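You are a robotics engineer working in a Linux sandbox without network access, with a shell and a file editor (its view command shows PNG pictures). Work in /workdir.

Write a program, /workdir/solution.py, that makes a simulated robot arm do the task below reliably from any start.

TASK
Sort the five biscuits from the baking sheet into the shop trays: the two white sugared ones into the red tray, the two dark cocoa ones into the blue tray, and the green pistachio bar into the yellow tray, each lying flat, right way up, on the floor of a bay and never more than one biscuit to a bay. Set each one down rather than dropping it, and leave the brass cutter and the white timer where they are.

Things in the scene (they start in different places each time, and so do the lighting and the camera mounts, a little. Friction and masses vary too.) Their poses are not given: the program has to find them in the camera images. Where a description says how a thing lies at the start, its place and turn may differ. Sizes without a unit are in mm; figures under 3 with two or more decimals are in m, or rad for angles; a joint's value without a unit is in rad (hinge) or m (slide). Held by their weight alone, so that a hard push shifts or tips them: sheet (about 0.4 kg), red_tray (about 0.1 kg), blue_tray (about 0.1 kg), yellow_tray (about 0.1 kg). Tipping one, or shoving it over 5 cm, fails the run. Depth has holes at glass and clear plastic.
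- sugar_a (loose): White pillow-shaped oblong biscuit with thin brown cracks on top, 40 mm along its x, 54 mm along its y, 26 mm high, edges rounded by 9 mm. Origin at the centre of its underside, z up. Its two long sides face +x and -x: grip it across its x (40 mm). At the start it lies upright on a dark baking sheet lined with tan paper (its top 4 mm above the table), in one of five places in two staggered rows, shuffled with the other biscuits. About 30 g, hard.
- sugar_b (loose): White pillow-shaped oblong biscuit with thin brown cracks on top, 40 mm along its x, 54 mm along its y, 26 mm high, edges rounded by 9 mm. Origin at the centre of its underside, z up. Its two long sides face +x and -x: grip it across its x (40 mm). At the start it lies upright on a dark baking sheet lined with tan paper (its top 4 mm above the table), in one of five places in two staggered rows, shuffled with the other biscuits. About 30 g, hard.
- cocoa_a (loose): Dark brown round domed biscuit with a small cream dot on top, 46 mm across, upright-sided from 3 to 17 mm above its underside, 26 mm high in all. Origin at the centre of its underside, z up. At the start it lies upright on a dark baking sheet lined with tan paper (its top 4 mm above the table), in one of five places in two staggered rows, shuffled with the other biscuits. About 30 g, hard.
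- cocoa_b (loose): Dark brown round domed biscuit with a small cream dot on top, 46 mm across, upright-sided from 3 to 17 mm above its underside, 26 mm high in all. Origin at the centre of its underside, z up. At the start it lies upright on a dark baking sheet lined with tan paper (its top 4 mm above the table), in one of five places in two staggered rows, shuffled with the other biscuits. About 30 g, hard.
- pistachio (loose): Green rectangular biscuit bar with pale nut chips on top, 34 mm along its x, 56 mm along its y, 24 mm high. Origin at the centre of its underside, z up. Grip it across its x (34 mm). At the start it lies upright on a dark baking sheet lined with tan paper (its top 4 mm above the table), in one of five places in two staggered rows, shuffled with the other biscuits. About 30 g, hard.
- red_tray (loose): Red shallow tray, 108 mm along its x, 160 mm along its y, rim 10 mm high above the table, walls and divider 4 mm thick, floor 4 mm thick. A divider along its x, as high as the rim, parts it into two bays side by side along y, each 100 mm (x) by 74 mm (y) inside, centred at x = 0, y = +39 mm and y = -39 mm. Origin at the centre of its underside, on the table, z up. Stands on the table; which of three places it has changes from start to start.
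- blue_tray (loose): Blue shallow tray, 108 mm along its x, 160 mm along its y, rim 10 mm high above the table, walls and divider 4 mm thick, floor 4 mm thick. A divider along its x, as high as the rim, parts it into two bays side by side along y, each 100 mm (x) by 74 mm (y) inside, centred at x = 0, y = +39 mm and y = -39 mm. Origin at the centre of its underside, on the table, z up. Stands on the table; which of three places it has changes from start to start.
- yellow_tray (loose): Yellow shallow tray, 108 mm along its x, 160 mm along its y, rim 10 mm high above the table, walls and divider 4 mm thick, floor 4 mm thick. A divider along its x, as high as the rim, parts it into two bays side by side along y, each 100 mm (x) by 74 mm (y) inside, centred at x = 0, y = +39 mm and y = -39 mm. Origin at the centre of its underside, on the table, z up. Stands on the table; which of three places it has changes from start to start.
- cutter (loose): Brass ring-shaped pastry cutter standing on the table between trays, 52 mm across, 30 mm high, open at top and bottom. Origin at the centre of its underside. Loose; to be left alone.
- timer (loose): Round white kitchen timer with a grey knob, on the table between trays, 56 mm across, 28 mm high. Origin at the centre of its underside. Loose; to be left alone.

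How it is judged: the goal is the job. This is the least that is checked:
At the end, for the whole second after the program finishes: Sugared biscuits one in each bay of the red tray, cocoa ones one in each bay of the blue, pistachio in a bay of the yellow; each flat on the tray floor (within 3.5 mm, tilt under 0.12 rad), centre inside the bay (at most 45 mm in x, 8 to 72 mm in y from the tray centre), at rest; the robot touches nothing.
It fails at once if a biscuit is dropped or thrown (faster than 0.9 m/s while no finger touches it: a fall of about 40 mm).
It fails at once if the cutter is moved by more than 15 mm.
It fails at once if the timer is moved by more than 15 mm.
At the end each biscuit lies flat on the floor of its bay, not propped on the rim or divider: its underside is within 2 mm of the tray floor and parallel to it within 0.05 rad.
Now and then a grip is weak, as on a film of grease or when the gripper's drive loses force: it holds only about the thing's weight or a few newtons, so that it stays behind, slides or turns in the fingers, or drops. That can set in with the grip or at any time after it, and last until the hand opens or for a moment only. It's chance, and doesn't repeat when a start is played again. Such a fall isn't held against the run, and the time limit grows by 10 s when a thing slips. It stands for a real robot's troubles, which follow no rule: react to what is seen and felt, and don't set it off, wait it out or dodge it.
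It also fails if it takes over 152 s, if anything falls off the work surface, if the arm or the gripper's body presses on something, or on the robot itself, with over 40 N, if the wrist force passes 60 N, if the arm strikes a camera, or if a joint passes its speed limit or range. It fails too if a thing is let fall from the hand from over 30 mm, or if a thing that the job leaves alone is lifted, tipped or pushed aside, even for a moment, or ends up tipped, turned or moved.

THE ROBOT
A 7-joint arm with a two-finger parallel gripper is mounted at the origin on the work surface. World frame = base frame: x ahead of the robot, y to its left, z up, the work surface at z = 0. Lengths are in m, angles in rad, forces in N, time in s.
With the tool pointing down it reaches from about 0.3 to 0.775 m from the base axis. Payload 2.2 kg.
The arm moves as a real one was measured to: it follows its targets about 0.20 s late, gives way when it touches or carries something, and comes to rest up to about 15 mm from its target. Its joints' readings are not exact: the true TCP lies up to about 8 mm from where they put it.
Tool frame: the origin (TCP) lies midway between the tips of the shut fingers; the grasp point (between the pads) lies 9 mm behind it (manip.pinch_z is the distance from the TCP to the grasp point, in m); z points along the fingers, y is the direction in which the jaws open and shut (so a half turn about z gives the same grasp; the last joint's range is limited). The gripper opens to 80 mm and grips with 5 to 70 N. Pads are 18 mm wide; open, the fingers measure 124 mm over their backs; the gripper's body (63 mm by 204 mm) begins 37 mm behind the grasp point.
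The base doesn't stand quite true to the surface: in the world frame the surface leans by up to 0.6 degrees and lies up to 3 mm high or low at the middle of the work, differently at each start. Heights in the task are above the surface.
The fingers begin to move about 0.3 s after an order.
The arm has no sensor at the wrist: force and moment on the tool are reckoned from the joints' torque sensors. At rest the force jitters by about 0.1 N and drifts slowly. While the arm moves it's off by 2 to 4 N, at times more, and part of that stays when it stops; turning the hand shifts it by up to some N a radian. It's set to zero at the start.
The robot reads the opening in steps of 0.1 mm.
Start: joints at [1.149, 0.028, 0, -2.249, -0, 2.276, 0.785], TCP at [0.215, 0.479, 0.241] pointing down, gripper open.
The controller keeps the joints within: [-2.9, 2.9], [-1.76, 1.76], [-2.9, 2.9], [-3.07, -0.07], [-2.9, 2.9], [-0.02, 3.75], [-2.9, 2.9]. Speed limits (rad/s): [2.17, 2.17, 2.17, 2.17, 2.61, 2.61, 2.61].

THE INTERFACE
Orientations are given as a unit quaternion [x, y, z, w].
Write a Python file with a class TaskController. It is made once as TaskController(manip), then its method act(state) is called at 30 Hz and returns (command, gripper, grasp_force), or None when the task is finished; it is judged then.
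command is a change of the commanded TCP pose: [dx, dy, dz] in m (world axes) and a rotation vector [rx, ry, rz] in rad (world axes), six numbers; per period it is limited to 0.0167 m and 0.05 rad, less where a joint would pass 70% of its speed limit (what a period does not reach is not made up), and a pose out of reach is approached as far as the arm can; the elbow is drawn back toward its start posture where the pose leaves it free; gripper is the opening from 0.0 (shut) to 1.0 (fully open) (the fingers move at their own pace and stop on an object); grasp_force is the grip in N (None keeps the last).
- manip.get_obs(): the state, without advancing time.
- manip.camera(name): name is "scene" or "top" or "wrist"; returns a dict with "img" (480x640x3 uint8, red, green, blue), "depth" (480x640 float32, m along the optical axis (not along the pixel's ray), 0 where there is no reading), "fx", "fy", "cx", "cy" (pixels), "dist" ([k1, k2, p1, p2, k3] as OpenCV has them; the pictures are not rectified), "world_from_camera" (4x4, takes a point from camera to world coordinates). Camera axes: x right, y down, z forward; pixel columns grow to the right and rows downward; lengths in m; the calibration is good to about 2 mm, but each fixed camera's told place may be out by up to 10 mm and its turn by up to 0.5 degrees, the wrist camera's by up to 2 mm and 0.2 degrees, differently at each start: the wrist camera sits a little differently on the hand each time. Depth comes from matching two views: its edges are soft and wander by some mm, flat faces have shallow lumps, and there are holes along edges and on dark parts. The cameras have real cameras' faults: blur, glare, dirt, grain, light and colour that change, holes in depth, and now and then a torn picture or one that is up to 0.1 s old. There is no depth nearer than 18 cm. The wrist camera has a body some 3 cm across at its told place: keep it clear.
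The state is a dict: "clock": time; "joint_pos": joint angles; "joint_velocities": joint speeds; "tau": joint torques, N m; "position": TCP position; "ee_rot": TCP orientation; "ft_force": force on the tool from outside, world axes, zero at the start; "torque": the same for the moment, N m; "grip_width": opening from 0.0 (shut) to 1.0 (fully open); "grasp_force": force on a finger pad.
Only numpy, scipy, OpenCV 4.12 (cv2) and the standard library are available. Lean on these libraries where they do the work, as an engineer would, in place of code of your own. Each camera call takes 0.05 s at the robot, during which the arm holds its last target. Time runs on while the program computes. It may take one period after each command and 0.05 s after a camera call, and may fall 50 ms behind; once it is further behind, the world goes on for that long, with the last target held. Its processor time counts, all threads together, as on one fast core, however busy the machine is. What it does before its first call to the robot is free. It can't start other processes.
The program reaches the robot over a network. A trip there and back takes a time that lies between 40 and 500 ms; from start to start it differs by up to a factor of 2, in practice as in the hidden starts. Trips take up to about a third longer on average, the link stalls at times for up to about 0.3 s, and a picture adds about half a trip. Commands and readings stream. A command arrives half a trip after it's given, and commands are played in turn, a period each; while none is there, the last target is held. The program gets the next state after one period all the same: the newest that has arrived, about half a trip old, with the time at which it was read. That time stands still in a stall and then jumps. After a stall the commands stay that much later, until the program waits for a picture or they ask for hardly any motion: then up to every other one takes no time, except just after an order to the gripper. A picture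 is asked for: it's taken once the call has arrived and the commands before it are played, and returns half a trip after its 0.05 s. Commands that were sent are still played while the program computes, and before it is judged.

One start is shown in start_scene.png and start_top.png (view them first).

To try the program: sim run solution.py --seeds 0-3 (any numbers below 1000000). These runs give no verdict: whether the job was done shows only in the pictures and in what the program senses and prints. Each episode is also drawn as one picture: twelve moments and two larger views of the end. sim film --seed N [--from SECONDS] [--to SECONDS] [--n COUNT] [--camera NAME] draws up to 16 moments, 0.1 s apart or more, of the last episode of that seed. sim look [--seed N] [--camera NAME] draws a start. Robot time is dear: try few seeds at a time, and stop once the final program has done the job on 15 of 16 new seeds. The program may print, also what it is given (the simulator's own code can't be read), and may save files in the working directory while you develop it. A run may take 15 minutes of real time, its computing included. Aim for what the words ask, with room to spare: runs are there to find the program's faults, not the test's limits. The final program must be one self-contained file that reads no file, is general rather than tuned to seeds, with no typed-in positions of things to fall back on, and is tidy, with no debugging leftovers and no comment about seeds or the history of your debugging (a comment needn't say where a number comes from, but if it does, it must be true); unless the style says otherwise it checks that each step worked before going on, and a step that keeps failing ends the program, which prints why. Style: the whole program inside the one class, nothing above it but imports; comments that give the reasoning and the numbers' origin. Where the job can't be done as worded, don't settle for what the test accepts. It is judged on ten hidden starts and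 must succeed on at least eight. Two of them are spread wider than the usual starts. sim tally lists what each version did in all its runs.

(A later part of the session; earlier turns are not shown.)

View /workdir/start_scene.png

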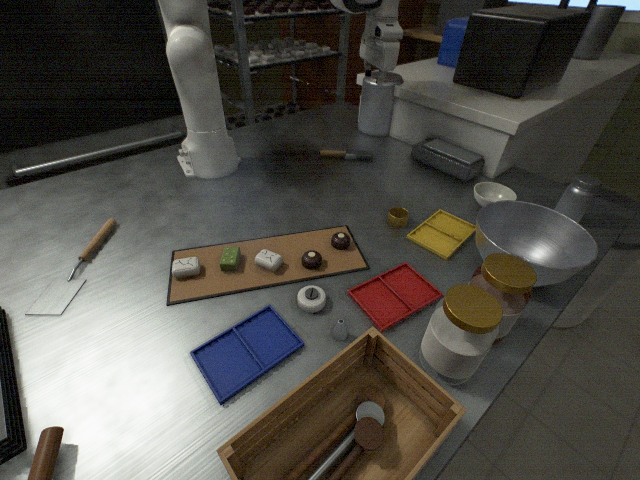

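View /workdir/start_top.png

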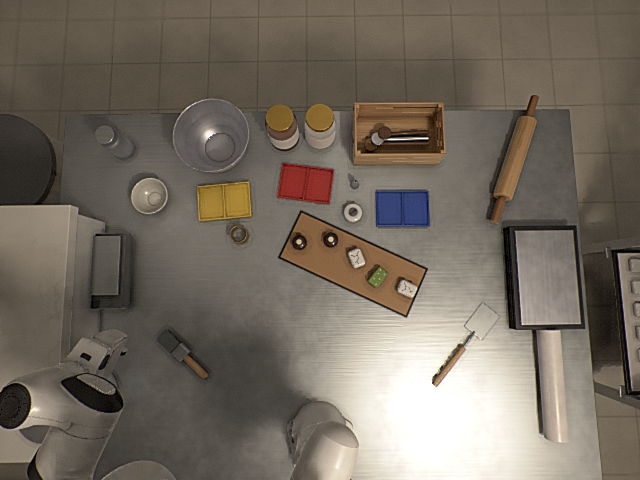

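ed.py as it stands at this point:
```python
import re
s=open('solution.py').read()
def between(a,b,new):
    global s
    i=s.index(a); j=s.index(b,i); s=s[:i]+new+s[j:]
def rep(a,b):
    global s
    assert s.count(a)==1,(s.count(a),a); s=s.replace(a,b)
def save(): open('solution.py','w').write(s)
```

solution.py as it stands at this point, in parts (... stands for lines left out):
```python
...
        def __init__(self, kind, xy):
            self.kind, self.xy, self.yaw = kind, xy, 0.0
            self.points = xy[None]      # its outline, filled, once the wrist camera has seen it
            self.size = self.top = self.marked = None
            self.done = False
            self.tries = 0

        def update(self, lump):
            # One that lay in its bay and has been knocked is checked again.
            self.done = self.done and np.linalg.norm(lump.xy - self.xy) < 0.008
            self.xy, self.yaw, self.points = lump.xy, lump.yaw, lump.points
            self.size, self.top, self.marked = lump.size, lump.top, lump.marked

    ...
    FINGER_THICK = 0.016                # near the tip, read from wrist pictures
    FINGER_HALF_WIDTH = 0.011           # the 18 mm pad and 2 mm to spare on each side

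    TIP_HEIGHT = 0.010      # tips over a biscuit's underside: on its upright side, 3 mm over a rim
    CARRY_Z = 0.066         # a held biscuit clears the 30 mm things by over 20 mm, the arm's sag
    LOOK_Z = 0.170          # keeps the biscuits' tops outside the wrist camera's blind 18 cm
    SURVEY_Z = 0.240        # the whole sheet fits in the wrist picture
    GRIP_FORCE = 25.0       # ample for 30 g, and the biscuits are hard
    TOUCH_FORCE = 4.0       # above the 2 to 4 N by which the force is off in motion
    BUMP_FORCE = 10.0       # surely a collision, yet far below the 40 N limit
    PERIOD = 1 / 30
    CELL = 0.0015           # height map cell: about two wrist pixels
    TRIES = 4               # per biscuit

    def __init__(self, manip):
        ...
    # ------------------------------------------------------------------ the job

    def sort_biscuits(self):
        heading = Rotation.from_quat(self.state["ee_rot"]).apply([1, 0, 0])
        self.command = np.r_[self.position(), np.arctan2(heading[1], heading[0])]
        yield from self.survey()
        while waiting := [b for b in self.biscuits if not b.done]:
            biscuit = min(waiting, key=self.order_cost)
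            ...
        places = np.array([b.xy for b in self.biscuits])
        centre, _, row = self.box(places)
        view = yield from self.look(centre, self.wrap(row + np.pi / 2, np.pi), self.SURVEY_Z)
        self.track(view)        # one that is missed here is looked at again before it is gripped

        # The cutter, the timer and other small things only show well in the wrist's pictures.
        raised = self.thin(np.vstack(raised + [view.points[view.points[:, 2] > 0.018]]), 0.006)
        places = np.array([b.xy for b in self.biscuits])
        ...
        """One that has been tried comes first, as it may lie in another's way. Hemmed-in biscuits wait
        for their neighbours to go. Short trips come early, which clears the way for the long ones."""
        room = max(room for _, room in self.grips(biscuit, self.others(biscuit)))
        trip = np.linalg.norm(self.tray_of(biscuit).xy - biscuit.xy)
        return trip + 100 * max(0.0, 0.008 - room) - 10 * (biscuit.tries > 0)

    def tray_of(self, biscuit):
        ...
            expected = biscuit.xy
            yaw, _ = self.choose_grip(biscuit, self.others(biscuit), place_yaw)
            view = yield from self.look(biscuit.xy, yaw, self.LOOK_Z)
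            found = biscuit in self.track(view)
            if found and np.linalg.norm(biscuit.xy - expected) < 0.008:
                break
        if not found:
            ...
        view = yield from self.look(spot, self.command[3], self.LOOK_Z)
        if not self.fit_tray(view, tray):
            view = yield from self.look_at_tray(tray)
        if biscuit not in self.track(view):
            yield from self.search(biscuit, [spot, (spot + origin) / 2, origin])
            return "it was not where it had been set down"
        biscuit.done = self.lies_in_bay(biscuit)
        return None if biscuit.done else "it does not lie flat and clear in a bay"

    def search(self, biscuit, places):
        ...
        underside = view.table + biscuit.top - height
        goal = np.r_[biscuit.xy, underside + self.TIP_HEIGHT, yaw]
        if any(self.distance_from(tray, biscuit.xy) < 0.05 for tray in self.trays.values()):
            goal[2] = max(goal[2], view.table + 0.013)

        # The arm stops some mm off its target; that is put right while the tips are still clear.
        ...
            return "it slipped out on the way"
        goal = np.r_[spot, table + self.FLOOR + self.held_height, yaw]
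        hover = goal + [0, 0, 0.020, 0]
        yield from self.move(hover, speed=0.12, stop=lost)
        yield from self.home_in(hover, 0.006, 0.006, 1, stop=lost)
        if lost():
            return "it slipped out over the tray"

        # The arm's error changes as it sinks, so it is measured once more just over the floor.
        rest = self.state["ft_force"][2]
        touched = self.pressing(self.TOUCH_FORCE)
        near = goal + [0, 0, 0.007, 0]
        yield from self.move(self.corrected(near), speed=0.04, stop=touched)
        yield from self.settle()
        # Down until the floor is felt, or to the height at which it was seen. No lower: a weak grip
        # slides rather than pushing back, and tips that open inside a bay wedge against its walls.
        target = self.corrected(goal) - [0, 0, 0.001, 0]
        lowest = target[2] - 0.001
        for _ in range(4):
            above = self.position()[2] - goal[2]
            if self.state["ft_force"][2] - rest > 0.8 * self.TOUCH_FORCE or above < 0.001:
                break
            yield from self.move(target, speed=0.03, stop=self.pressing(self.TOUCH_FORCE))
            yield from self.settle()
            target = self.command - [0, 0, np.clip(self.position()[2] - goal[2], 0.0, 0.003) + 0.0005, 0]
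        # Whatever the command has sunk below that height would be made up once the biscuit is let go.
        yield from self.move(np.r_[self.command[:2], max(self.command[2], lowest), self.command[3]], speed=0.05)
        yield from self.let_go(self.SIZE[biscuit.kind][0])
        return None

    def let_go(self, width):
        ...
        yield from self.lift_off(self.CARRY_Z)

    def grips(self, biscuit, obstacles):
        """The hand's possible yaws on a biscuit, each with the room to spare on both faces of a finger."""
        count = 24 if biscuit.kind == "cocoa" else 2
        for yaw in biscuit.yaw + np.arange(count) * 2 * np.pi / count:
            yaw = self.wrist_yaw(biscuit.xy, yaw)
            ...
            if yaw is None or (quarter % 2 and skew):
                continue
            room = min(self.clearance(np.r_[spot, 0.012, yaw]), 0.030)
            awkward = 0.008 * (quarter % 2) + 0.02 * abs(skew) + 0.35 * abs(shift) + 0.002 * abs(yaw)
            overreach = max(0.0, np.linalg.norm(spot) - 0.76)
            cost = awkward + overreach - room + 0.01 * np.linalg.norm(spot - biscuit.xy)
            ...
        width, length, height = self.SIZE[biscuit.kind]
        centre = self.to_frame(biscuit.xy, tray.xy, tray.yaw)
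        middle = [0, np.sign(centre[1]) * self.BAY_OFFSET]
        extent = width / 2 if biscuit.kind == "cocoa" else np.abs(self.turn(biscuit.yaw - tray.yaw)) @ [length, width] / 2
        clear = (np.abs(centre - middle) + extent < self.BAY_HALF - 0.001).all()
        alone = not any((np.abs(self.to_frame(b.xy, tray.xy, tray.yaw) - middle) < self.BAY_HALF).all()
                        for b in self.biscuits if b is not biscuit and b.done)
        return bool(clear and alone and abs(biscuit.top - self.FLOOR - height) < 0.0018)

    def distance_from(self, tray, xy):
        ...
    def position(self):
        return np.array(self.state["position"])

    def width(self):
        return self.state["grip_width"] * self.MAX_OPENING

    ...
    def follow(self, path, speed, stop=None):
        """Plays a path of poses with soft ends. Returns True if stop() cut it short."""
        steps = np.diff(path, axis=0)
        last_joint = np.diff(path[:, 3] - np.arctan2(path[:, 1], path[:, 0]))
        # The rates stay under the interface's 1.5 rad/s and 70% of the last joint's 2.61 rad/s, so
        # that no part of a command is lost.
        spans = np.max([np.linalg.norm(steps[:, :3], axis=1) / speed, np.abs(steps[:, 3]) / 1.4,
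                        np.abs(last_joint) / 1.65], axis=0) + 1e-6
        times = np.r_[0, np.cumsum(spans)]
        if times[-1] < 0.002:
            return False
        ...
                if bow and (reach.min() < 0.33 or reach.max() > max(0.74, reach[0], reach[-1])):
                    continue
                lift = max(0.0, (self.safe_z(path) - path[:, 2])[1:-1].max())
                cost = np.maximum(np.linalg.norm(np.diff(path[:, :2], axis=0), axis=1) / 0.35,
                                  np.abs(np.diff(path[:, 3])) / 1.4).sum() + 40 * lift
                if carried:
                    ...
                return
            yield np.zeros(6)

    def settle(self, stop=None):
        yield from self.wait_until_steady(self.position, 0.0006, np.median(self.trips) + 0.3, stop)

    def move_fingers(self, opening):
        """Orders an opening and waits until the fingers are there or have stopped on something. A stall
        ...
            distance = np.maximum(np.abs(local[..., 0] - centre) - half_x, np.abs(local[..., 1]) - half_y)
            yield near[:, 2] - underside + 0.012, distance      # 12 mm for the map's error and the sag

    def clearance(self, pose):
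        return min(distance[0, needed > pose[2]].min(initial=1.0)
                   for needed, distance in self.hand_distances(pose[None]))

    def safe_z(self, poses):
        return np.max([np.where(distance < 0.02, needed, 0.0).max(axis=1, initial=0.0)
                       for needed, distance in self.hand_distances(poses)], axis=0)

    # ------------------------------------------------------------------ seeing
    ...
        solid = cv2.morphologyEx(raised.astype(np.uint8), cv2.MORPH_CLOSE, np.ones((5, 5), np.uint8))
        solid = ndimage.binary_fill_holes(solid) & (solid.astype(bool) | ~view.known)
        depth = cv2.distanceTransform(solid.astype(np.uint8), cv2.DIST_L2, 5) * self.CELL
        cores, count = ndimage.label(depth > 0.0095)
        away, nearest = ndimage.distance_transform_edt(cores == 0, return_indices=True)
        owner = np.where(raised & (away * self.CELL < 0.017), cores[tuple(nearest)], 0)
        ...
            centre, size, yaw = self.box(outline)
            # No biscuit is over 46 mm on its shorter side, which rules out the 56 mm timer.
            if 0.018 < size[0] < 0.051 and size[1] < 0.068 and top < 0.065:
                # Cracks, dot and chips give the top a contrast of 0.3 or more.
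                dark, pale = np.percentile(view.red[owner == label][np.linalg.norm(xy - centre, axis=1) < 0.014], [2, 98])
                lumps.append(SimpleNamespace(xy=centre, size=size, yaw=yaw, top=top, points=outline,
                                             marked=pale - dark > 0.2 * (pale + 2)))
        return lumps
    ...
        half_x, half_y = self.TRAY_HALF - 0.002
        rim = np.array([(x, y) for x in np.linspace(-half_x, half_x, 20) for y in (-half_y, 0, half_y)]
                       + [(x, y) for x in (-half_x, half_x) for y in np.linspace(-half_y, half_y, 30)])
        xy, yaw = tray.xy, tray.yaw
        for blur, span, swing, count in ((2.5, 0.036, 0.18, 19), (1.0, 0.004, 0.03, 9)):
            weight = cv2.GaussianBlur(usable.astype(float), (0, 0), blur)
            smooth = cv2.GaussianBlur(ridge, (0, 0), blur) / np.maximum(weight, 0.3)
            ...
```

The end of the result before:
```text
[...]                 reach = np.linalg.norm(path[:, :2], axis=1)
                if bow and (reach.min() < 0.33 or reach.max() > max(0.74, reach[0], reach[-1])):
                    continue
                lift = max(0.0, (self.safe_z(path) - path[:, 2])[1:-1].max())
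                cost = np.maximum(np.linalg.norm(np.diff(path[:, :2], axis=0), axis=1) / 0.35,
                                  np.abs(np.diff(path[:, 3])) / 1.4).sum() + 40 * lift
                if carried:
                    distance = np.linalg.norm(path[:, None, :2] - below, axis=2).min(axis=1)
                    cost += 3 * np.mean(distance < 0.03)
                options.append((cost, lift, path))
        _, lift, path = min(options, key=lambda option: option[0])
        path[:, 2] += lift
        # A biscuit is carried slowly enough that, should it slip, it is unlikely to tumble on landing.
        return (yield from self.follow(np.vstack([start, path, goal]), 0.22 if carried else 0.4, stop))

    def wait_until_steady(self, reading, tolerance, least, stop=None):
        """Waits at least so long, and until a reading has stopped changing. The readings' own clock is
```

```bash
cd /workdir; cat > e5.py <<'E'
from ed import *
rep('''            # One that lay in its bay and has been knocked is checked again.
            self.done = self.done and np.linalg.norm(lump.xy - self.xy) < 0.008
''','')
rep('''            self.size = self.top = self.marked = None
            self.done = False
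''','''            self.size = self.top = None
            self.marked = False         # the markings of its upper side were seen
            self.done = False           # it was seen lying in its bay
''')
rep('''        if biscuit not in self.track(view):
            yield from self.search(biscuit, [spot''','''        found = self.track(view)
        if biscuit not in found:
            yield from self.search(biscuit, [spot''')
rep('''        biscuit.done = self.lies_in_bay(biscuit)
''','''        for seen in found:
            if seen.kind == biscuit.kind:       # its neighbour in the tray is checked again too
                seen.done = self.lies_in_bay(seen)
''')
rep('''                self.track(view)
                return
''','''                for other in others:        # any that it may have knocked will be checked again
                    other.done = other.done and np.linalg.norm(other.xy - biscuit.xy) > 0.07
                return
''')
rep('''        trip = np.linalg.norm(self.tray_of(biscuit).xy - biscuit.xy)
        return trip + 100 * max(0.0, 0.008 - room) - 10 * (biscuit.tries > 0)''','''        trip = np.linalg.norm(self.tray_of(biscuit).xy - biscuit.xy)
        return biscuit.tries == 0, max(0.0, 0.008 - room), trip''')
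rep('''        yield from self.move(hover, speed=0.12, stop=lost)
        yield from self.home_in(hover, 0.006, 0.006, 1, stop=lost)
        if lost():
            return "it slipped out over the tray"
''','''        bumped = self.pressing(self.BUMP_FORCE * 1.5)       # wider, as the arm is still braking here
        yield from self.move(hover, speed=0.12, stop=lambda: lost() or bumped())
        yield from self.home_in(hover, 0.006, 0.006, 1, stop=lambda: lost() or bumped())
        if lost():
            return "it slipped out over the tray"
        if bumped():
            yield from self.lift_off(table + self.CARRY_Z)
            raise self.Failure(f"something is in the hand's way over the {self.tray_of(biscuit).colour} tray")
''')
between('        last_joint = np.diff','        times = np.r_','''        x, y, z, yaw = path.T
        last_joint = yaw - np.arctan2(y, x)
        # The elbow moves fast near full reach. By the Panda's link lengths, the wrist is 0.088 short of
        # the TCP, the shoulder is level with it when the TCP is at 0.123, and they are at most 0.72 apart.
        elbow = 2 * np.arccos(np.minimum(np.hypot(np.hypot(x, y) - 0.088, z - 0.123) / 0.72, 1.0))
        # The rates stay under the interface's 1.5 rad/s and under 70% of the joints' limits, so that no
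        # part of a command is lost.
        spans = np.max([np.linalg.norm(steps[:, :3], axis=1) / speed, np.abs(steps[:, 3]) / 1.4,
                        np.abs(np.diff(last_joint)) / 1.65, np.abs(np.diff(elbow)) / 1.3], axis=0) + 1e-6
''')
rep('''        heading = Rotation.from_quat(self.state["ee_rot"]).apply([1, 0, 0])
        self.command = np.r_[self.position(), np.arctan2(heading[1], heading[0])]
''','''        self.command = np.r_[self.position(), self.heading()]
''')
rep('''    def width(self):''','''    def heading(self):
        x_axis = Rotation.from_quat(self.state["ee_rot"]).apply([1, 0, 0])
        return np.arctan2(x_axis[1], x_axis[0])

    def width(self):''')
rep('''        yield from self.settle()
        for _ in range(4):
            view =''','''        yield from self.settle()
        # The arm rests within 15 mm of its target. More than that means part of a command was cut off.
        error = np.r_[self.position() - goal[:3], self.wrap(self.heading() - goal[3], 2 * np.pi)]
        if np.linalg.norm(error[:3]) > 0.016 or abs(error[3]) > 0.06:
            self.command = goal + error
        for _ in range(4):
            view =''')
rep('''                dark, pale = np.percentile(view.red[owner == label][np.linalg.norm(xy - centre, axis=1) < 0.014], [2, 98])
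''','''                middle = np.argsort(np.linalg.norm(xy - centre, axis=1))[:250]
                dark, pale = np.percentile(view.red[owner == label][middle], [2, 98])
''')
rep("# Cracks, dot and chips give the top a contrast of 0.3 or more.","# Cracks, dot and chips give the middle of the top a contrast measured at 0.3 or more.")
rep('''        extent = width / 2 if biscuit.kind == "cocoa" else np.abs(self.turn(biscuit.yaw - tray.yaw)) @ [length, width] / 2
''','''        turned = 0.0 if biscuit.kind == "cocoa" else biscuit.yaw - tray.yaw
        extent = np.abs(self.turn(turned)) @ [length, width] / 2
''')
rep('''        return bool(clear and alone and abs(biscuit.top - self.FLOOR - height) < 0.0018)''','''        flat = abs(biscuit.top - self.FLOOR - height) < 0.0018      # flat ones measure within 1 mm
        return clear and alone and flat''')
rep("on its upright side, 3 mm over a rim","on its upright side, and 4 mm over a rim")
rep("# a held biscuit clears the 30 mm things by over 20 mm, the arm's sag","# a held biscuit is 25 mm over the 30 mm things; the moving arm sags 10 mm")
rep("# above the 2 to 4 N by which the force is off in motion","# the top of the 2 to 4 N by which the force is off in motion")
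rep("# height map cell: about two wrist pixels","# height map cell: two to three wrist pixels")
rep("    TRIES = 4               # per biscuit","    TRIES = 5               # per biscuit; about what the time limit leaves room for")
rep('''            awkward = 0.008''','''            # Each departure is priced in the clearance that it must gain to be worth it.
            awkward = 0.008''')
rep('''        """The hand's possible yaws on a biscuit, each with the room to spare on both faces of a finger."""''','''        """The hand's possible yaws on a biscuit, each with the room to spare on both faces of a finger.
        12 mm is plenty, as the arm is brought to within 3 mm."""''')
rep('''            goal[2] = max(goal[2], view.table + 0.013)''','''            goal[2] = max(goal[2], view.table + 0.013)      # even for one that has fallen on the table''')
rep('''                cost = np.maximum(np.linalg.norm(np.diff(path''','''                # In seconds, roughly: 25 mm of extra height counts as one, a whole trip over things as three.
                cost = np.maximum(np.linalg.norm(np.diff(path''')
rep('''    def settle(self, stop=None):
''','''    def settle(self, stop=None):
        """The arm shows a command a round trip and its 0.2 s of lag later; 0.1 s more lets it get going."""
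''')
rep('''    def clearance(self, pose):
''','''    def clearance(self, pose):
        """The hand's level distance from any clutter high enough to meet it."""
''')
rep('''    def safe_z(self, poses):
''','''    def safe_z(self, poses):
        """The lowest TCP height at each pose that passes over all clutter within 20 mm of the hand."""
''')
rep('''        cores, count = ndimage.label(depth > 0.0095)''','''        cores, count = ndimage.label(depth > 0.0095)        # even one on its side is 24 mm wide''')
rep('''        xy, yaw = tray.xy, tray.yaw
''','''        # A coarse pass covers the fixed cameras' error, a fine one goes to a millimetre.
        xy, yaw = tray.xy, tray.yaw
''')
save()
E
python3 e5.py; awk 'length>120{print FILENAME": "FNR}' solution.py; sed -n '495,$p' solution.py
cat >> inject.py <<'E'
E
cat > lag.py <<'E'

Base3=TaskController
class TaskController(Base3):
    """adds 0.4 s to the link's round trip"""
    q=None
    def act(s,st):
        s.q=(s.q or [st]*12)+[st]; return super().act(s.q.pop(0))
    def picture(s,n):
        keep=s.state; p=super().picture(n); s.trips[-1]+=.4; s.state=keep; return p
E
cat solution.py devtail.py inject.py > devi.py; cat solution.py devtail.py lag.py > devl.py; sim run devi.py --seeds 50-52 & sim run devl.py --seeds 53; wait
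```

```text
            history.append((now, reading()))
            before = [value for time, value in history if time <= now - 0.099]
            steady = before and np.linalg.norm(before[-1] - history[-1][1]) < tolerance
            if now > start + 2.0 or (now > start and steady):
                return
            yield np.zeros(6)

    def settle(self, stop=None):
        """The arm shows a command a round trip and its 0.2 s of lag later; 0.1 s more lets it get going."""
        yield from self.wait_until_steady(self.position, 0.0006, np.median(self.trips) + 0.3, stop)

    def move_fingers(self, opening):
        """Orders an opening and waits until the fingers are there or have stopped on something. A stall
        of the link can delay their start, so standing still only counts once they have moved."""
        self.opening = min(opening, self.MAX_OPENING)
        before, deadline = self.width(), self.state["clock"] + 2.5
        yield np.zeros(6)
        while self.state["clock"] < deadline and abs(self.width() - before) < 0.001 < abs(before - self.opening):
            yield np.zeros(6)
        yield from self.wait_until_steady(self.width, 0.0004, 0.1)

    def corrected(self, goal):
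        """The command that should bring the resting arm to the goal, given how far it is off now."""
        return goal + np.r_[np.clip(self.command[:3] - self.position(), -0.02, 0.02), 0.0]

    def home_in(self, goal, across, vertical, corrections, stop=None):
        """Corrects the command until the arm rests within the tolerances. Where a longer move follows,
        one correction is enough: more would only wind the command up against stuck joints."""
        yield from self.settle(stop)
        for _ in range(corrections):
            error = goal[:3] - self.position()
            if (stop and stop()) or (np.linalg.norm(error[:2]) < across and abs(error[2]) < vertical):
                return
            yield from self.move(self.corrected(goal), 0.08, stop)
            yield from self.settle(stop)

    def wrist_yaw(self, xy, yaw):
        """The same heading, wound to suit the last joint; None if out of its range. That joint is at
        0.785 when the hand heads straight out from the base, and is kept 0.15 short of its 2.9."""
        middle = np.arctan2(xy[1], xy[0]) + 0.785
        offset = self.wrap(yaw - middle, 2 * np.pi)
        return middle + offset if abs(offset) < 2.75 else None

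    def hand_distances(self, poses):
        """For each part of the hand: the clutter's heights, and its level distance at each pose."""
        low, high = poses[:, :2].min(axis=0) - 0.16, poses[:, :2].max(axis=0) + 0.16
        near = self.clutter[((self.clutter[:, :2] > low) & (self.clutter[:, :2] < high)).all(axis=1)]
        local = np.array([self.to_frame(near[:, :2], pose[:2], pose[3]) for pose in poses])
        for centre, half_x, half_y, underside in self.HAND:
            distance = np.maximum(np.abs(local[..., 0] - centre) - half_x, np.abs(local[..., 1]) - half_y)
            yield near[:, 2] - underside + 0.012, distance      # 12 mm for the map's error and the sag

    def clearance(self, pose):
        """The hand's level distance from any clutter high enough to meet it."""
        return min(distance[0, needed > pose[2]].min(initial=1.0)
                   for needed, distance in self.hand_distances(pose[None]))

    def safe_z(self, poses):
        """The lowest TCP height at each pose that passes over all clutter within 20 mm of the hand."""
        return np.max([np.where(distance < 0.02, needed, 0.0).max(axis=1, initial=0.0)
                       for needed, distance in self.hand_distances(poses)], axis=0)

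    # ------------------------------------------------------------------ seeing

    def picture(self, name):
        before = self.manip.get_obs()["clock"]
        picture = self.manip.camera(name)
        self.state = self.manip.get_obs()
        # A picture takes 0.05 s and a trip and a half.
        self.trips.append(np.clip((self.state["clock"] - before - 0.05) / 1.5, 0.04, 0.6))
        return picture

    def cloud(self, picture):
        """The world point of every pixel."""
        lens = tuple(picture[key] for key in ("fx", "fy", "cx", "cy"))
        if lens not in self.rays:
            matrix = np.array([[lens[0], 0, lens[2]], [0, lens[1], lens[3]], [0, 0, 1]])
            pixels = np.dstack(np.meshgrid(np.arange(640.0), np.arange(480.0))).astype(np.float32)
            flat = cv2.undistortPoints(pixels.reshape(-1, 1, 2), matrix, np.array(picture["dist"]))
            self.rays[lens] = np.dstack([flat.reshape(480, 640, 2), np.ones((480, 640), np.float32)])
        pose = np.array(picture["world_from_camera"], np.float32)
        return cv2.transform(self.rays[lens] * picture["depth"][..., None], pose[:3])

    def read_layout(self, name):
        """Takes from a fixed camera whatever is still missing. Returns what is missing after that."""
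        view = self.fixed_view(self.picture(name))
        if view:
            if name == "top" and not len(self.clutter):
                # What is over 0.23 m is the arm itself, whose soft edges smear down to the table.
                arm = ndimage.maximum_filter(view.height, 11) > 0.23
                solid = view.ahead & ~arm & (view.height > 0.04)
                self.clutter = self.thin(np.c_[view.xy[solid], view.height[solid]], 0.008)
            for colour in self.TRAY_OF.values():
                if colour not in self.trays and (tray := self.find_tray(view, colour)):
                    tray.camera = name
                    self.trays[colour] = tray
            self.biscuits = self.biscuits or self.find_biscuits(view)
        missing = [f"the {colour} tray" for colour in self.TRAY_OF.values() if colour not in self.trays]
        return missing + ["the five biscuits"] * (not self.biscuits) + ["the clutter"] * (not len(self.clutter))

    def fixed_view(self, picture):
        """Place, height and tints of each pixel of a fixed camera; None if it shows no table."""
        points = self.cloud(picture)
        x, y, z = np.moveaxis(points, 2, 0)
        reach = np.hypot(x, y)
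        ahead = (picture["depth"] > 0) & (x > 0.15) & (reach > 0.25) & (reach < 1.0)
        table = ahead & (reach < 0.92) & (np.abs(z) < 0.03)
        if table.sum() < 5000:
            return None
        sample = points[table][::20]
        design = np.c_[sample[:, :2], np.ones(len(sample))]
        good = np.ones(len(sample), bool)
        for limit in (0.012, 0.008, 0.005, 0.005):
            plane = np.linalg.lstsq(design[good], sample[good, 2], rcond=None)[0]
            good = np.abs(design @ plane - sample[:, 2]) < limit
        plane = plane.astype(np.float32)
        height = np.where(picture["depth"] > 0, z - plane[0] * x - plane[1] * y - plane[2], 0)
        # Flat things are placed by where each ray meets the table, which is free of the depth's noise.
        eye = np.array(picture["world_from_camera"], np.float32)[:3, 3]
        stretch = (eye[2] - plane[2] - 0.007) / np.maximum(eye[2] - plane[2] - height, 0.01)
        ground = eye[:2] + (points[..., :2] - eye[:2]) * stretch[..., None]

        # The steel table is grey, which gives the colour of the light. Clipped glare has no colour.
        image = cv2.GaussianBlur(picture["img"].astype(np.float32), (0, 0), 1.0)
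        glare = image.min(axis=2) > 215
        light = np.median(image[table & ~glare], axis=0)
        image *= light.mean() / light
        red, green, blue = np.moveaxis(image / (image.max(axis=2, keepdims=True) + 5), 2, 0)
        flat = ahead & (reach < 0.92) & (height < 0.04) & ~glare
        # Each measure is near or below zero for grey and for the trays of the other colours.
        tints = {"red": red - green - 2 * np.abs(green - blue),
                 "blue": blue - np.maximum(red, green) - 0.05,
                 "yellow": green - blue - 1.5 * np.abs(red - green),
                 "tan": np.minimum(red - green, 2.5 * (green - blue)) - 0.25 * np.abs(green - blue)}
        return SimpleNamespace(xy=points[..., :2], ground=ground, height=height, ahead=ahead, image=image,
                               tints={name: tint * flat for name, tint in tints.items()})

    def coloured_boxes(self, view, tint):
        """Rectangles round the largest patches of a tint, at thresholds for pale to strong light."""
        kernel = np.ones((3, 3), np.uint8)
        for threshold in (0.07, 0.13, 0.035, 0.22):
            mask = view.tints[tint] > threshold
            clean = cv2.morphologyEx(mask.astype(np.uint8), cv2.MORPH_CLOSE, kernel)
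            clean = cv2.morphologyEx(clean, cv2.MORPH_OPEN, kernel, iterations=2)
            _, labels, stats, _ = cv2.connectedComponentsWithStats(clean)
            for label in 1 + np.argsort(-stats[1:, cv2.CC_STAT_AREA])[:3]:
                yield self.box(view.ground[mask & (labels == label)])

    def find_tray(self, view, colour):
        for centre, size, long_way in self.coloured_boxes(view, colour):
            if np.abs(size - 2 * self.TRAY_HALF).max() < 0.025:
                return SimpleNamespace(colour=colour, xy=centre, yaw=self.wrap(long_way + np.pi / 2, np.pi))
        return None

    def find_biscuits(self, view):
        """The five highest bumps on the paper: the greenest, two dark ones and two light ones."""
        for centre, size, long_way in self.coloured_boxes(view, "tan"):
            if not (0.11 < size[0] < 0.20 and 0.35 < size[1] < 0.50):    # it measures about 0.15 by 0.41
                continue
            on_sheet = (np.abs(self.to_frame(view.xy, centre, long_way)) < size[::-1] / 2 + 0.004).all(axis=2)
            on_sheet &= view.ahead
            bumps = cv2.GaussianBlur(np.clip(view.height, 0, 0.04), (0, 0), 2.5)[on_sheet]
            xy, height, image = view.xy[on_sheet], view.height[on_sheet], view.image[on_sheet]
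            places, colours = [], []
            while len(places) < 5 and bumps.max() > 0.012:
                distance = np.linalg.norm(xy - xy[bumps.argmax()], axis=1)
                body = (distance < 0.03) & (height > 0.65 * bumps.max())
                places.append(xy[body].mean(axis=0).astype(float))
                colours.append(np.percentile(image[body], 30, axis=0))      # below the pale dots and chips
                bumps[np.linalg.norm(xy - places[-1], axis=1) < 0.045] = 0
            if len(places) < 5:
                continue
            colours = np.array(colours)
            brightness = colours.sum(axis=1)
            greenest = np.argmax((colours[:, 1] - colours[:, [0, 2]].mean(axis=1)) / brightness)
            rest = [i for i in np.argsort(brightness) if i != greenest]
            if brightness[rest[2]] > 1.25 * brightness[rest[1]]:
                kinds = ("cocoa", "cocoa", "sugar", "sugar", "pistachio")
                return [self.Biscuit(kind, places[i]) for i, kind in zip(rest + [greenest], kinds)]
        return []

    def look(self, xy, yaw, z):
        """Takes the hand over a place and maps what the wrist camera sees there."""
        yaw = np.clip(yaw, *(np.arctan2(xy[1], xy[0]) + 0.785 + np.array([-2.75, 2.75])))
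        goal = np.r_[xy, z, yaw]
        goal[2] = max(z, self.safe_z(goal[None])[0])
        yield from self.rise(min(goal[2], self.LOOK_Z - 0.03))
        yield from self.travel(goal)
        yield from self.settle()
        # The arm rests within 15 mm of its target. More than that means part of a command was cut off.
        error = np.r_[self.position() - goal[:3], self.wrap(self.heading() - goal[3], 2 * np.pi)]
        if np.linalg.norm(error[:3]) > 0.016 or abs(error[3]) > 0.06:
            self.command = goal + error
        for _ in range(4):
            view = self.map_heights(self.picture("wrist"))
            if view:
                view.lumps = self.find_lumps(view)
                return view
            yield from self.hold(0.1)
        raise self.Failure("the wrist camera does not see the table")

    def map_heights(self, picture):
        """A height map, 0.48 m square, of the table round the hand; None if the table is not seen."""
        seen = picture["depth"] > 0
        points = self.cloud(picture)[seen]
        tcp = self.position()
        plane = self.fit_table(points[np.abs(points[:, 2]) < 0.025] - [tcp[0], tcp[1], 0])
        if plane is None:
            return None
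        # The hand's true tilt differs from its reading by up to about 0.02 rad, which would put things
        # 3 mm out. Turning the points about the TCP until the table is level removes most of that.
        level = Rotation.from_rotvec([-plane[1], plane[0], 0]).as_matrix()
        points = (points - tcp.astype(np.float32)) @ level.T.astype(np.float32)
        count = 320
        cells = np.floor(points[:, :2] / self.CELL + count / 2).astype(int)
        inside = ((cells >= 0) & (cells < count)).all(axis=1)
        index = cells[inside] @ [count, 1]
        hits = np.bincount(index, minlength=count ** 2)

        def mean(values):
            return (np.bincount(index, values[inside], count ** 2) / np.maximum(hits, 1)).reshape(count, count)

        height = mean(points[:, 2] + tcp[2] - plane[2])
        axis = (np.arange(count) + 0.5 - count / 2) * self.CELL
        xy = np.dstack(np.meshgrid(axis + tcp[0], axis + tcp[1], indexing="ij"))
        known = hits.reshape(count, count) > 0
        return SimpleNamespace(height=height, known=known, xy=xy, red=mean(picture["img"][..., 0][seen]),
                               table=plane[2], points=np.c_[xy[known], height[known]])

    def fit_table(self, points):
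        """The table's plane z = a x + b y + c, by random sampling. Much of a picture is sheet or tray
        floor, so points 4 mm above the plane count as lying on it too."""
        if len(points) < 10000:
            return None
        random = np.random.default_rng(0)
        points = points[random.choice(len(points), 2000)]
        design, z = np.c_[points[:, :2], np.ones(len(points))], points[:, 2]
        triples = random.choice(len(points), (200, 3))
        planes = (np.linalg.pinv(design[triples]) @ z[triples][..., None])[..., 0]
        planes = np.vstack([planes, planes - [0, 0, self.FLOOR]])
        above = z - planes @ design.T
        votes = 1.1 * (np.abs(above) < 0.0012) + (np.abs(above - self.FLOOR) < 0.0012)
        plane = planes[votes.sum(axis=1).argmax()]
        for _ in range(4):
            lowered = z - self.FLOOR * (z - design @ plane > self.FLOOR / 2)
            good = np.abs(lowered - design @ plane) < 0.0018
            plane = np.linalg.lstsq(design[good], lowered[good], rcond=None)[0]
        return plane if good.mean() > 0.5 and np.hypot(*plane[:2]) < 0.06 else None

    def find_lumps(self, view):
        """The biscuit-sized things in a height map. Things that touch are parted at their necks."""
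        raised = view.known & (view.height > 0.016)         # well above the 10 mm rims
        solid = cv2.morphologyEx(raised.astype(np.uint8), cv2.MORPH_CLOSE, np.ones((5, 5), np.uint8))
        solid = ndimage.binary_fill_holes(solid) & (solid.astype(bool) | ~view.known)
        depth = cv2.distanceTransform(solid.astype(np.uint8), cv2.DIST_L2, 5) * self.CELL
        cores, count = ndimage.label(depth > 0.0095)        # even one on its side is 24 mm wide
        away, nearest = ndimage.distance_transform_edt(cores == 0, return_indices=True)
        owner = np.where(raised & (away * self.CELL < 0.017), cores[tuple(nearest)], 0)
        lumps = []
        for label in range(1, count + 1):
            xy, height = view.xy[owner == label], view.height[owner == label]
            if len(xy) < 200:
                continue
            top = np.percentile(height, 90)
            # The outline is taken near the top, as the depth's soft edges lean away from the camera.
            outline = xy[height > top - 0.009]
            centre, size, yaw = self.box(outline)
            # No biscuit is over 46 mm on its shorter side, which rules out the 56 mm timer.
            if 0.018 < size[0] < 0.051 and size[1] < 0.068 and top < 0.065:
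                # Cracks, dot and chips give the middle of the top a contrast measured at 0.3 or more.
                middle = np.argsort(np.linalg.norm(xy - centre, axis=1))[:250]
                dark, pale = np.percentile(view.red[owner == label][middle], [2, 98])
                lumps.append(SimpleNamespace(xy=centre, size=size, yaw=yaw, top=top, points=outline,
                                             marked=pale - dark > 0.2 * (pale + 2)))
        return lumps

    def track(self, view):
        """Updates the biscuits that show in a view near where they were, and returns them."""
        if not view.lumps:
            return []
        distance = np.array([[np.linalg.norm(b.xy - lump.xy) for lump in view.lumps] for b in self.biscuits])
        found = []
        for i, j in zip(*linear_sum_assignment(np.minimum(distance, 0.03))):
            biscuit, lump = self.biscuits[i], view.lumps[j]
            if distance[i, j] < 0.03 and self.is_whole(biscuit, lump):
                biscuit.update(lump)
                found.append(biscuit)
        return found

    def is_whole(self, biscuit, lump):
        """A biscuit looks too small if it is on its side, or cut off by a finger or the picture's edge."""
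        return (lump.size > np.array(self.SIZE[biscuit.kind][:2]) - 0.007).all()

    def fit_tray(self, view, tray):
        """Slides and turns the tray's rim and divider over the height map to where they fit best."""
        usable = view.known & ~ndimage.maximum_filter(view.height > 0.014, 5)
        ridge = np.where(usable, np.clip(view.height - 0.005, 0, 0.005), 0)
        half_x, half_y = self.TRAY_HALF - 0.002
        rim = np.array([(x, y) for x in np.linspace(-half_x, half_x, 20) for y in (-half_y, 0, half_y)]
                       + [(x, y) for x in (-half_x, half_x) for y in np.linspace(-half_y, half_y, 30)])
        # A coarse pass covers the fixed cameras' error, a fine one goes to a millimetre.
        xy, yaw = tray.xy, tray.yaw
        for blur, span, swing, count in ((2.5, 0.036, 0.18, 19), (1.0, 0.004, 0.03, 9)):
            weight = cv2.GaussianBlur(usable.astype(float), (0, 0), blur)
            smooth = cv2.GaussianBlur(ridge, (0, 0), blur) / np.maximum(weight, 0.3)
            line = np.linspace(-span, span, count)
            centres = xy + np.array([(dx, dy) for dx in line for dy in line])
            yaws = yaw + np.linspace(-swing, swing, 9)
            samples = centres[:, None, None] + np.array([rim @ self.turn(a).T for a in yaws])
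            cells = np.moveaxis((samples - view.xy[0, 0]) / self.CELL, -1, 0)
            score = ndimage.map_coordinates(smooth, cells, order=1).mean(axis=2)
            i, j = np.unravel_index(score.argmax(), score.shape)
            xy, yaw = centres[i], yaws[j]
        if score.max() < 0.0018:        # a true fit scores about 0.003
            return False
        tray.xy, tray.yaw, tray.table = xy, yaw, view.table
        return True

    # ------------------------------------------------------------------ geometry

    @staticmethod
    def wrap(angle, period):
        return (angle + period / 2) % period - period / 2

    @staticmethod
    def turn(angle):
        return np.array([[np.cos(angle), -np.sin(angle)], [np.sin(angle), np.cos(angle)]])

    def to_frame(self, points, origin, yaw):
        return (points - origin) @ self.turn(yaw)

    @staticmethod
    def box(points):
        """The smallest rectangle round some points: centre, (short, long) size, heading of the long side."""
        centre, size, degrees = cv2.minAreaRect((1000 * points).astype(np.float32))
        heading = np.radians(degrees) + (np.pi / 2 if size[0] < size[1] else 0.0)
        return np.array(centre) / 1000, np.sort(size) / 1000, heading

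    @staticmethod
    def thin(points, cell):
        """The highest point of each square cell."""
        points = points[np.argsort(-points[:, 2])].astype(float)
        keys = np.floor(points[:, :2] / cell).astype(int) @ [10000, 1]
        return points[np.unique(keys, return_index=True)[1]]
seed 53: ran (117.27 s, 1.12 s of it while the program computed)
  peaks (forces smoothed over 0.04 s; joint_speed as a share of its limit): {'wrist_N': 3.22, 'joint_speed': 0.6}
  printed:
      31.2 pistachio [ 0.51 -0.05] e[-1. -0.] h11.3 w33.6 op12 yaw1.5 | dz1.3 w33.6 F25 yaw0.0 clr87 | True [  3. -39.] top28.5 a-0.01 True
      50.3 cocoa     [0.42 0.13] e[-1.  0.] h10.6 w44.6 op12 yaw1.1 | dz0.7 w44.6 F25 yaw0.1 clr43 | True [ 1. 40.] top30.0 a0.68 True
      70.5 cocoa     [0.44 0.21] e[-1. -1.] h10.5 w44.7 op12 yaw0.0 | dz0.9 w44.7 F25 yaw0.1 clr37 | True [ 2. 40.] top29.8 a0.06 True
      70.5 (look) | True [  2. -37.] top30.1 a0.68 True
      92.7 sugar     [0.44 0.05] e[-1. -0.] h10.6 w39.8 op12 yaw0.7 | dz1.0 w39.8 F25 yaw-0.1 clr63 | True [  3. -37.] top30.2 a-0.00 True
     115.2 sugar     [ 0.45 -0.12] e[-1. -1.] h11.2 w39.7 op12 yaw-1.3 | dz0.8 w39.7 F25 yaw-0.4 clr26 | True [  3. -36.] top30.1 a0.04 True
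     115.2 (look) | True [-1. 41.] top30.1 a-0.27 True
    115.2 s: all five biscuits were seen lying flat in their bays
    /workdir/data/r_1799222476098463131.pkl trip 0.4722666666666669
seed 53 drawn, picture: /workdir/pics/film_48_53.png
1 run
seed 50: ran (126.32 s, 2.0 s of it while the program computed)
  peaks (forces smoothed over 0.04 s; joint_speed as a share of its limit): {'wrist_N': 4.92, 'joint_speed': 0.53}
  printed:
      16.6 DROP sugar [0.4894 0.261  0.0684 0.2878]
      19.8 FOUND sugar [0.5219 0.2624] from [0.5841 0.2893] [39.4 52.2] top 35.4
    19.8 s: trying a sugar biscuit again, because it slipped out over the tray
      34.2 sugar     [0.52 0.26] e[-1. -1.] h11.0 w39.7 op12 yaw0.3 | dz5.3 w39.7 F25 yaw0.1 clr56 | True [ 2. 39.] top30.4 a0.02 True
      42.2 DROP sugar [0.5869 0.1961 0.0689 0.1423]
      45.3 FOUND sugar [0.6077 0.2274] from [0.5904 0.2172] [39. 54.] top 30.3
    45.3 s: trying a sugar biscuit again, because it slipped out over the tray
      46.9 sugar     [0.49 0.01] e[-1.  0.] h10.6 w39.7 op12 yaw0.3 | True [  9. -32.] top30.3 a-0.13 True
      48.4 (look) | True [ 1. 39.] top30.4 a-0.01 True
      55.9 DROP cocoa [ 0.4778 -0.1102  0.0656  0.0169]
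      59.2 FOUND cocoa [ 0.4846 -0.1552] from [ 0.4917 -0.2643] [40.8 43.3] top 26.3
    59.2 s: trying a cocoa biscuit again, because it slipped out on the way
      72.6 cocoa     [ 0.49 -0.15] e[-1.  0.] h10.6 w44.7 op12 yaw0.1 | dz1.0 w44.7 F25 yaw0.1 clr99 | True [ 1. 39.] top30.7 a-0.09 True
      81.5 DROP pistachio [ 0.6875 -0.0208  0.0674 -0.0092]
      85.2 FOUND pistachio [ 0.7039 -0.0486] from [ 0.6935 -0.0279] [35.7 57.2] top 28.6
    85.2 s: trying a pistachio biscuit again, because it slipped out over the tray
      86.7 pistachio [0.41 0.11] e[-1.  1.] h10.3 w33.6 op12 yaw1.2 | False [ -8. -59.] top28.6 a-0.01 True
      97.8 pistachio [ 0.7  -0.05] e[-2.  0.] h10.1 w33.6 op12 yaw-0.1 | dz0.2 w33.8 F14 yaw-0.1 clr30 | True [ -9. -39.] top28.5 a0.00 True
     106.9 DROP cocoa [ 0.4393 -0.2712  0.0658  0.0995]
     110.1 FOUND cocoa [ 0.3599 -0.3344] from [ 0.497  -0.3918] [43.5 45. ] top 27.3
    110.1 s: trying a cocoa biscuit again, because it slipped out over the tray
     124.8 cocoa     [ 0.36 -0.33] e[-0.  1.] h10.6 w45.0 op12 yaw-0.0 | dz1.2 w45.0 F25 yaw0.1 clr46 | True [  4. -42.] top31.1 a0.38 True
     124.8 (look) | True [-0. 38.] top30.3 a-0.09 True
    124.8 s: all five biscuits were seen lying flat in their bays
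    /workdir/data/r_1799222476071591382.pkl trip 0.1111333333333306
seed 51: ran (82.37 s, 1.14 s of it while the program computed)
  peaks (forces smoothed over 0.04 s; joint_speed as a share of its limit): {'wrist_N': 17.42, 'joint_speed': 0.51}
  printed:
      15.9 DROP cocoa [0.589  0.0563 0.0671 0.1172]
      19.0 FOUND cocoa [0.6282 0.0607] from [0.6977 0.0557] [40.3 42.4] top 26.6
    19.0 s: trying a cocoa biscuit again, because it slipped out over the tray
      33.9 cocoa     [0.63 0.06] e[-1. -0.] h13.1 w44.7 op12 yaw0.3 | dz1.0 w44.7 F25 yaw0.2 clr35 | True [  1. -37.] top30.2 a1.40 True
      42.2 DROP cocoa [0.6902 0.1294 0.0675 0.1727]
      45.4 FOUND cocoa [0.6992 0.1484] from [0.687  0.1305] [41.3 42. ] top 30.3
    45.4 s: trying a cocoa biscuit again, because it slipped out over the tray
      46.7 cocoa     [ 0.49 -0.15] e[-1.  1.] h11.2 w44.8 op12 yaw0.2 | False [ 6. 53.] top30.6 a0.61 True
      57.5 cocoa     [0.7  0.15] e[-1. -1.] h10.0 w44.8 op12 yaw0.3 | dz0.8 w44.8 F25 yaw0.2 clr33 | True [  1. -37.] top30.0 a-0.17 True
      57.5 (look) | True [ 2. 40.] top30.4 a1.40 True
      66.0 DROP sugar [ 0.5178  0.2933  0.0639 -0.1955]
      69.1 FOUND sugar [0.5052 0.3721] from [0.477  0.3703] [25.5 51. ] top 44.3
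    69.1 s: trying a sugar biscuit again, because it slipped out over the tray
      72.4 FOUND sugar [0.5051 0.3707] from [0.5052 0.3721] [27.2 51.7] top 44.2
    72.4 s: trying a sugar biscuit again, because it lies on its side
      75.2 FOUND sugar [0.5056 0.3704] from [0.5051 0.3707] [27.2 51. ] top 44.3
    75.2 s: trying a sugar biscuit again, because it lies on its side
      78.1 FOUND sugar [0.5061 0.3707] from [0.5056 0.3704] [26.  51.6] top 44.3
    78.1 s: trying a sugar biscuit again, because it lies on its side
      80.9 FOUND sugar [0.5053 0.3706] from [0.5061 0.3707] [26.3 50.9] top 44.2
    Gave up at 80.8 s: 5 tries at a sugar biscuit failed, last because it lies on its side
    /workdir/data/r_1799222475932205002.pkl trip 0.08333333333333144
seed 52: ran (32.8 s, 0.77 s of it while the program computed)
  peaks (forces smoothed over 0.04 s; joint_speed as a share of its limit): {'wrist_N': 15.93, 'joint_speed': 0.59}
  printed:
      16.4 DROP sugar [ 0.5141 -0.3103  0.0666  0.0673]
      19.5 FOUND sugar [ 0.5519 -0.3761] from [ 0.5458 -0.3629] [25.1 51.5] top 44.1
    19.5 s: trying a sugar biscuit again, because it slipped out over the tray
      22.6 FOUND sugar [ 0.5521 -0.3765] from [ 0.5519 -0.3761] [24.8 51.3] top 43.9
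    22.6 s: trying a sugar biscuit again, because it lies on its side
      25.5 FOUND sugar [ 0.551  -0.3763] from [ 0.5521 -0.3765] [25.  51.5] top 44.0
    25.5 s: trying a sugar biscuit again, because it lies on its side
      28.5 FOUND sugar [ 0.552  -0.3766] from [ 0.551  -0.3763] [25.2 52. ] top 44.1
    28.5 s: trying a sugar biscuit again, because it lies on its side
      31.4 FOUND sugar [ 0.552  -0.3765] from [ 0.552  -0.3766] [25.6 51.3] top 44.0
    Gave up at 31.2 s: 5 tries at a sugar biscuit failed, last because it lies on its side
    /workdir/data/r_1799222475941606785.pkl trip 0.09446666666666488
seed 50 drawn, picture: /workdir/pics/film_51_50.png
seed 51 drawn, picture: /workdir/pics/film_51_51.png
seed 52 drawn, picture: /workdir/pics/film_51_52.png
3 run
```

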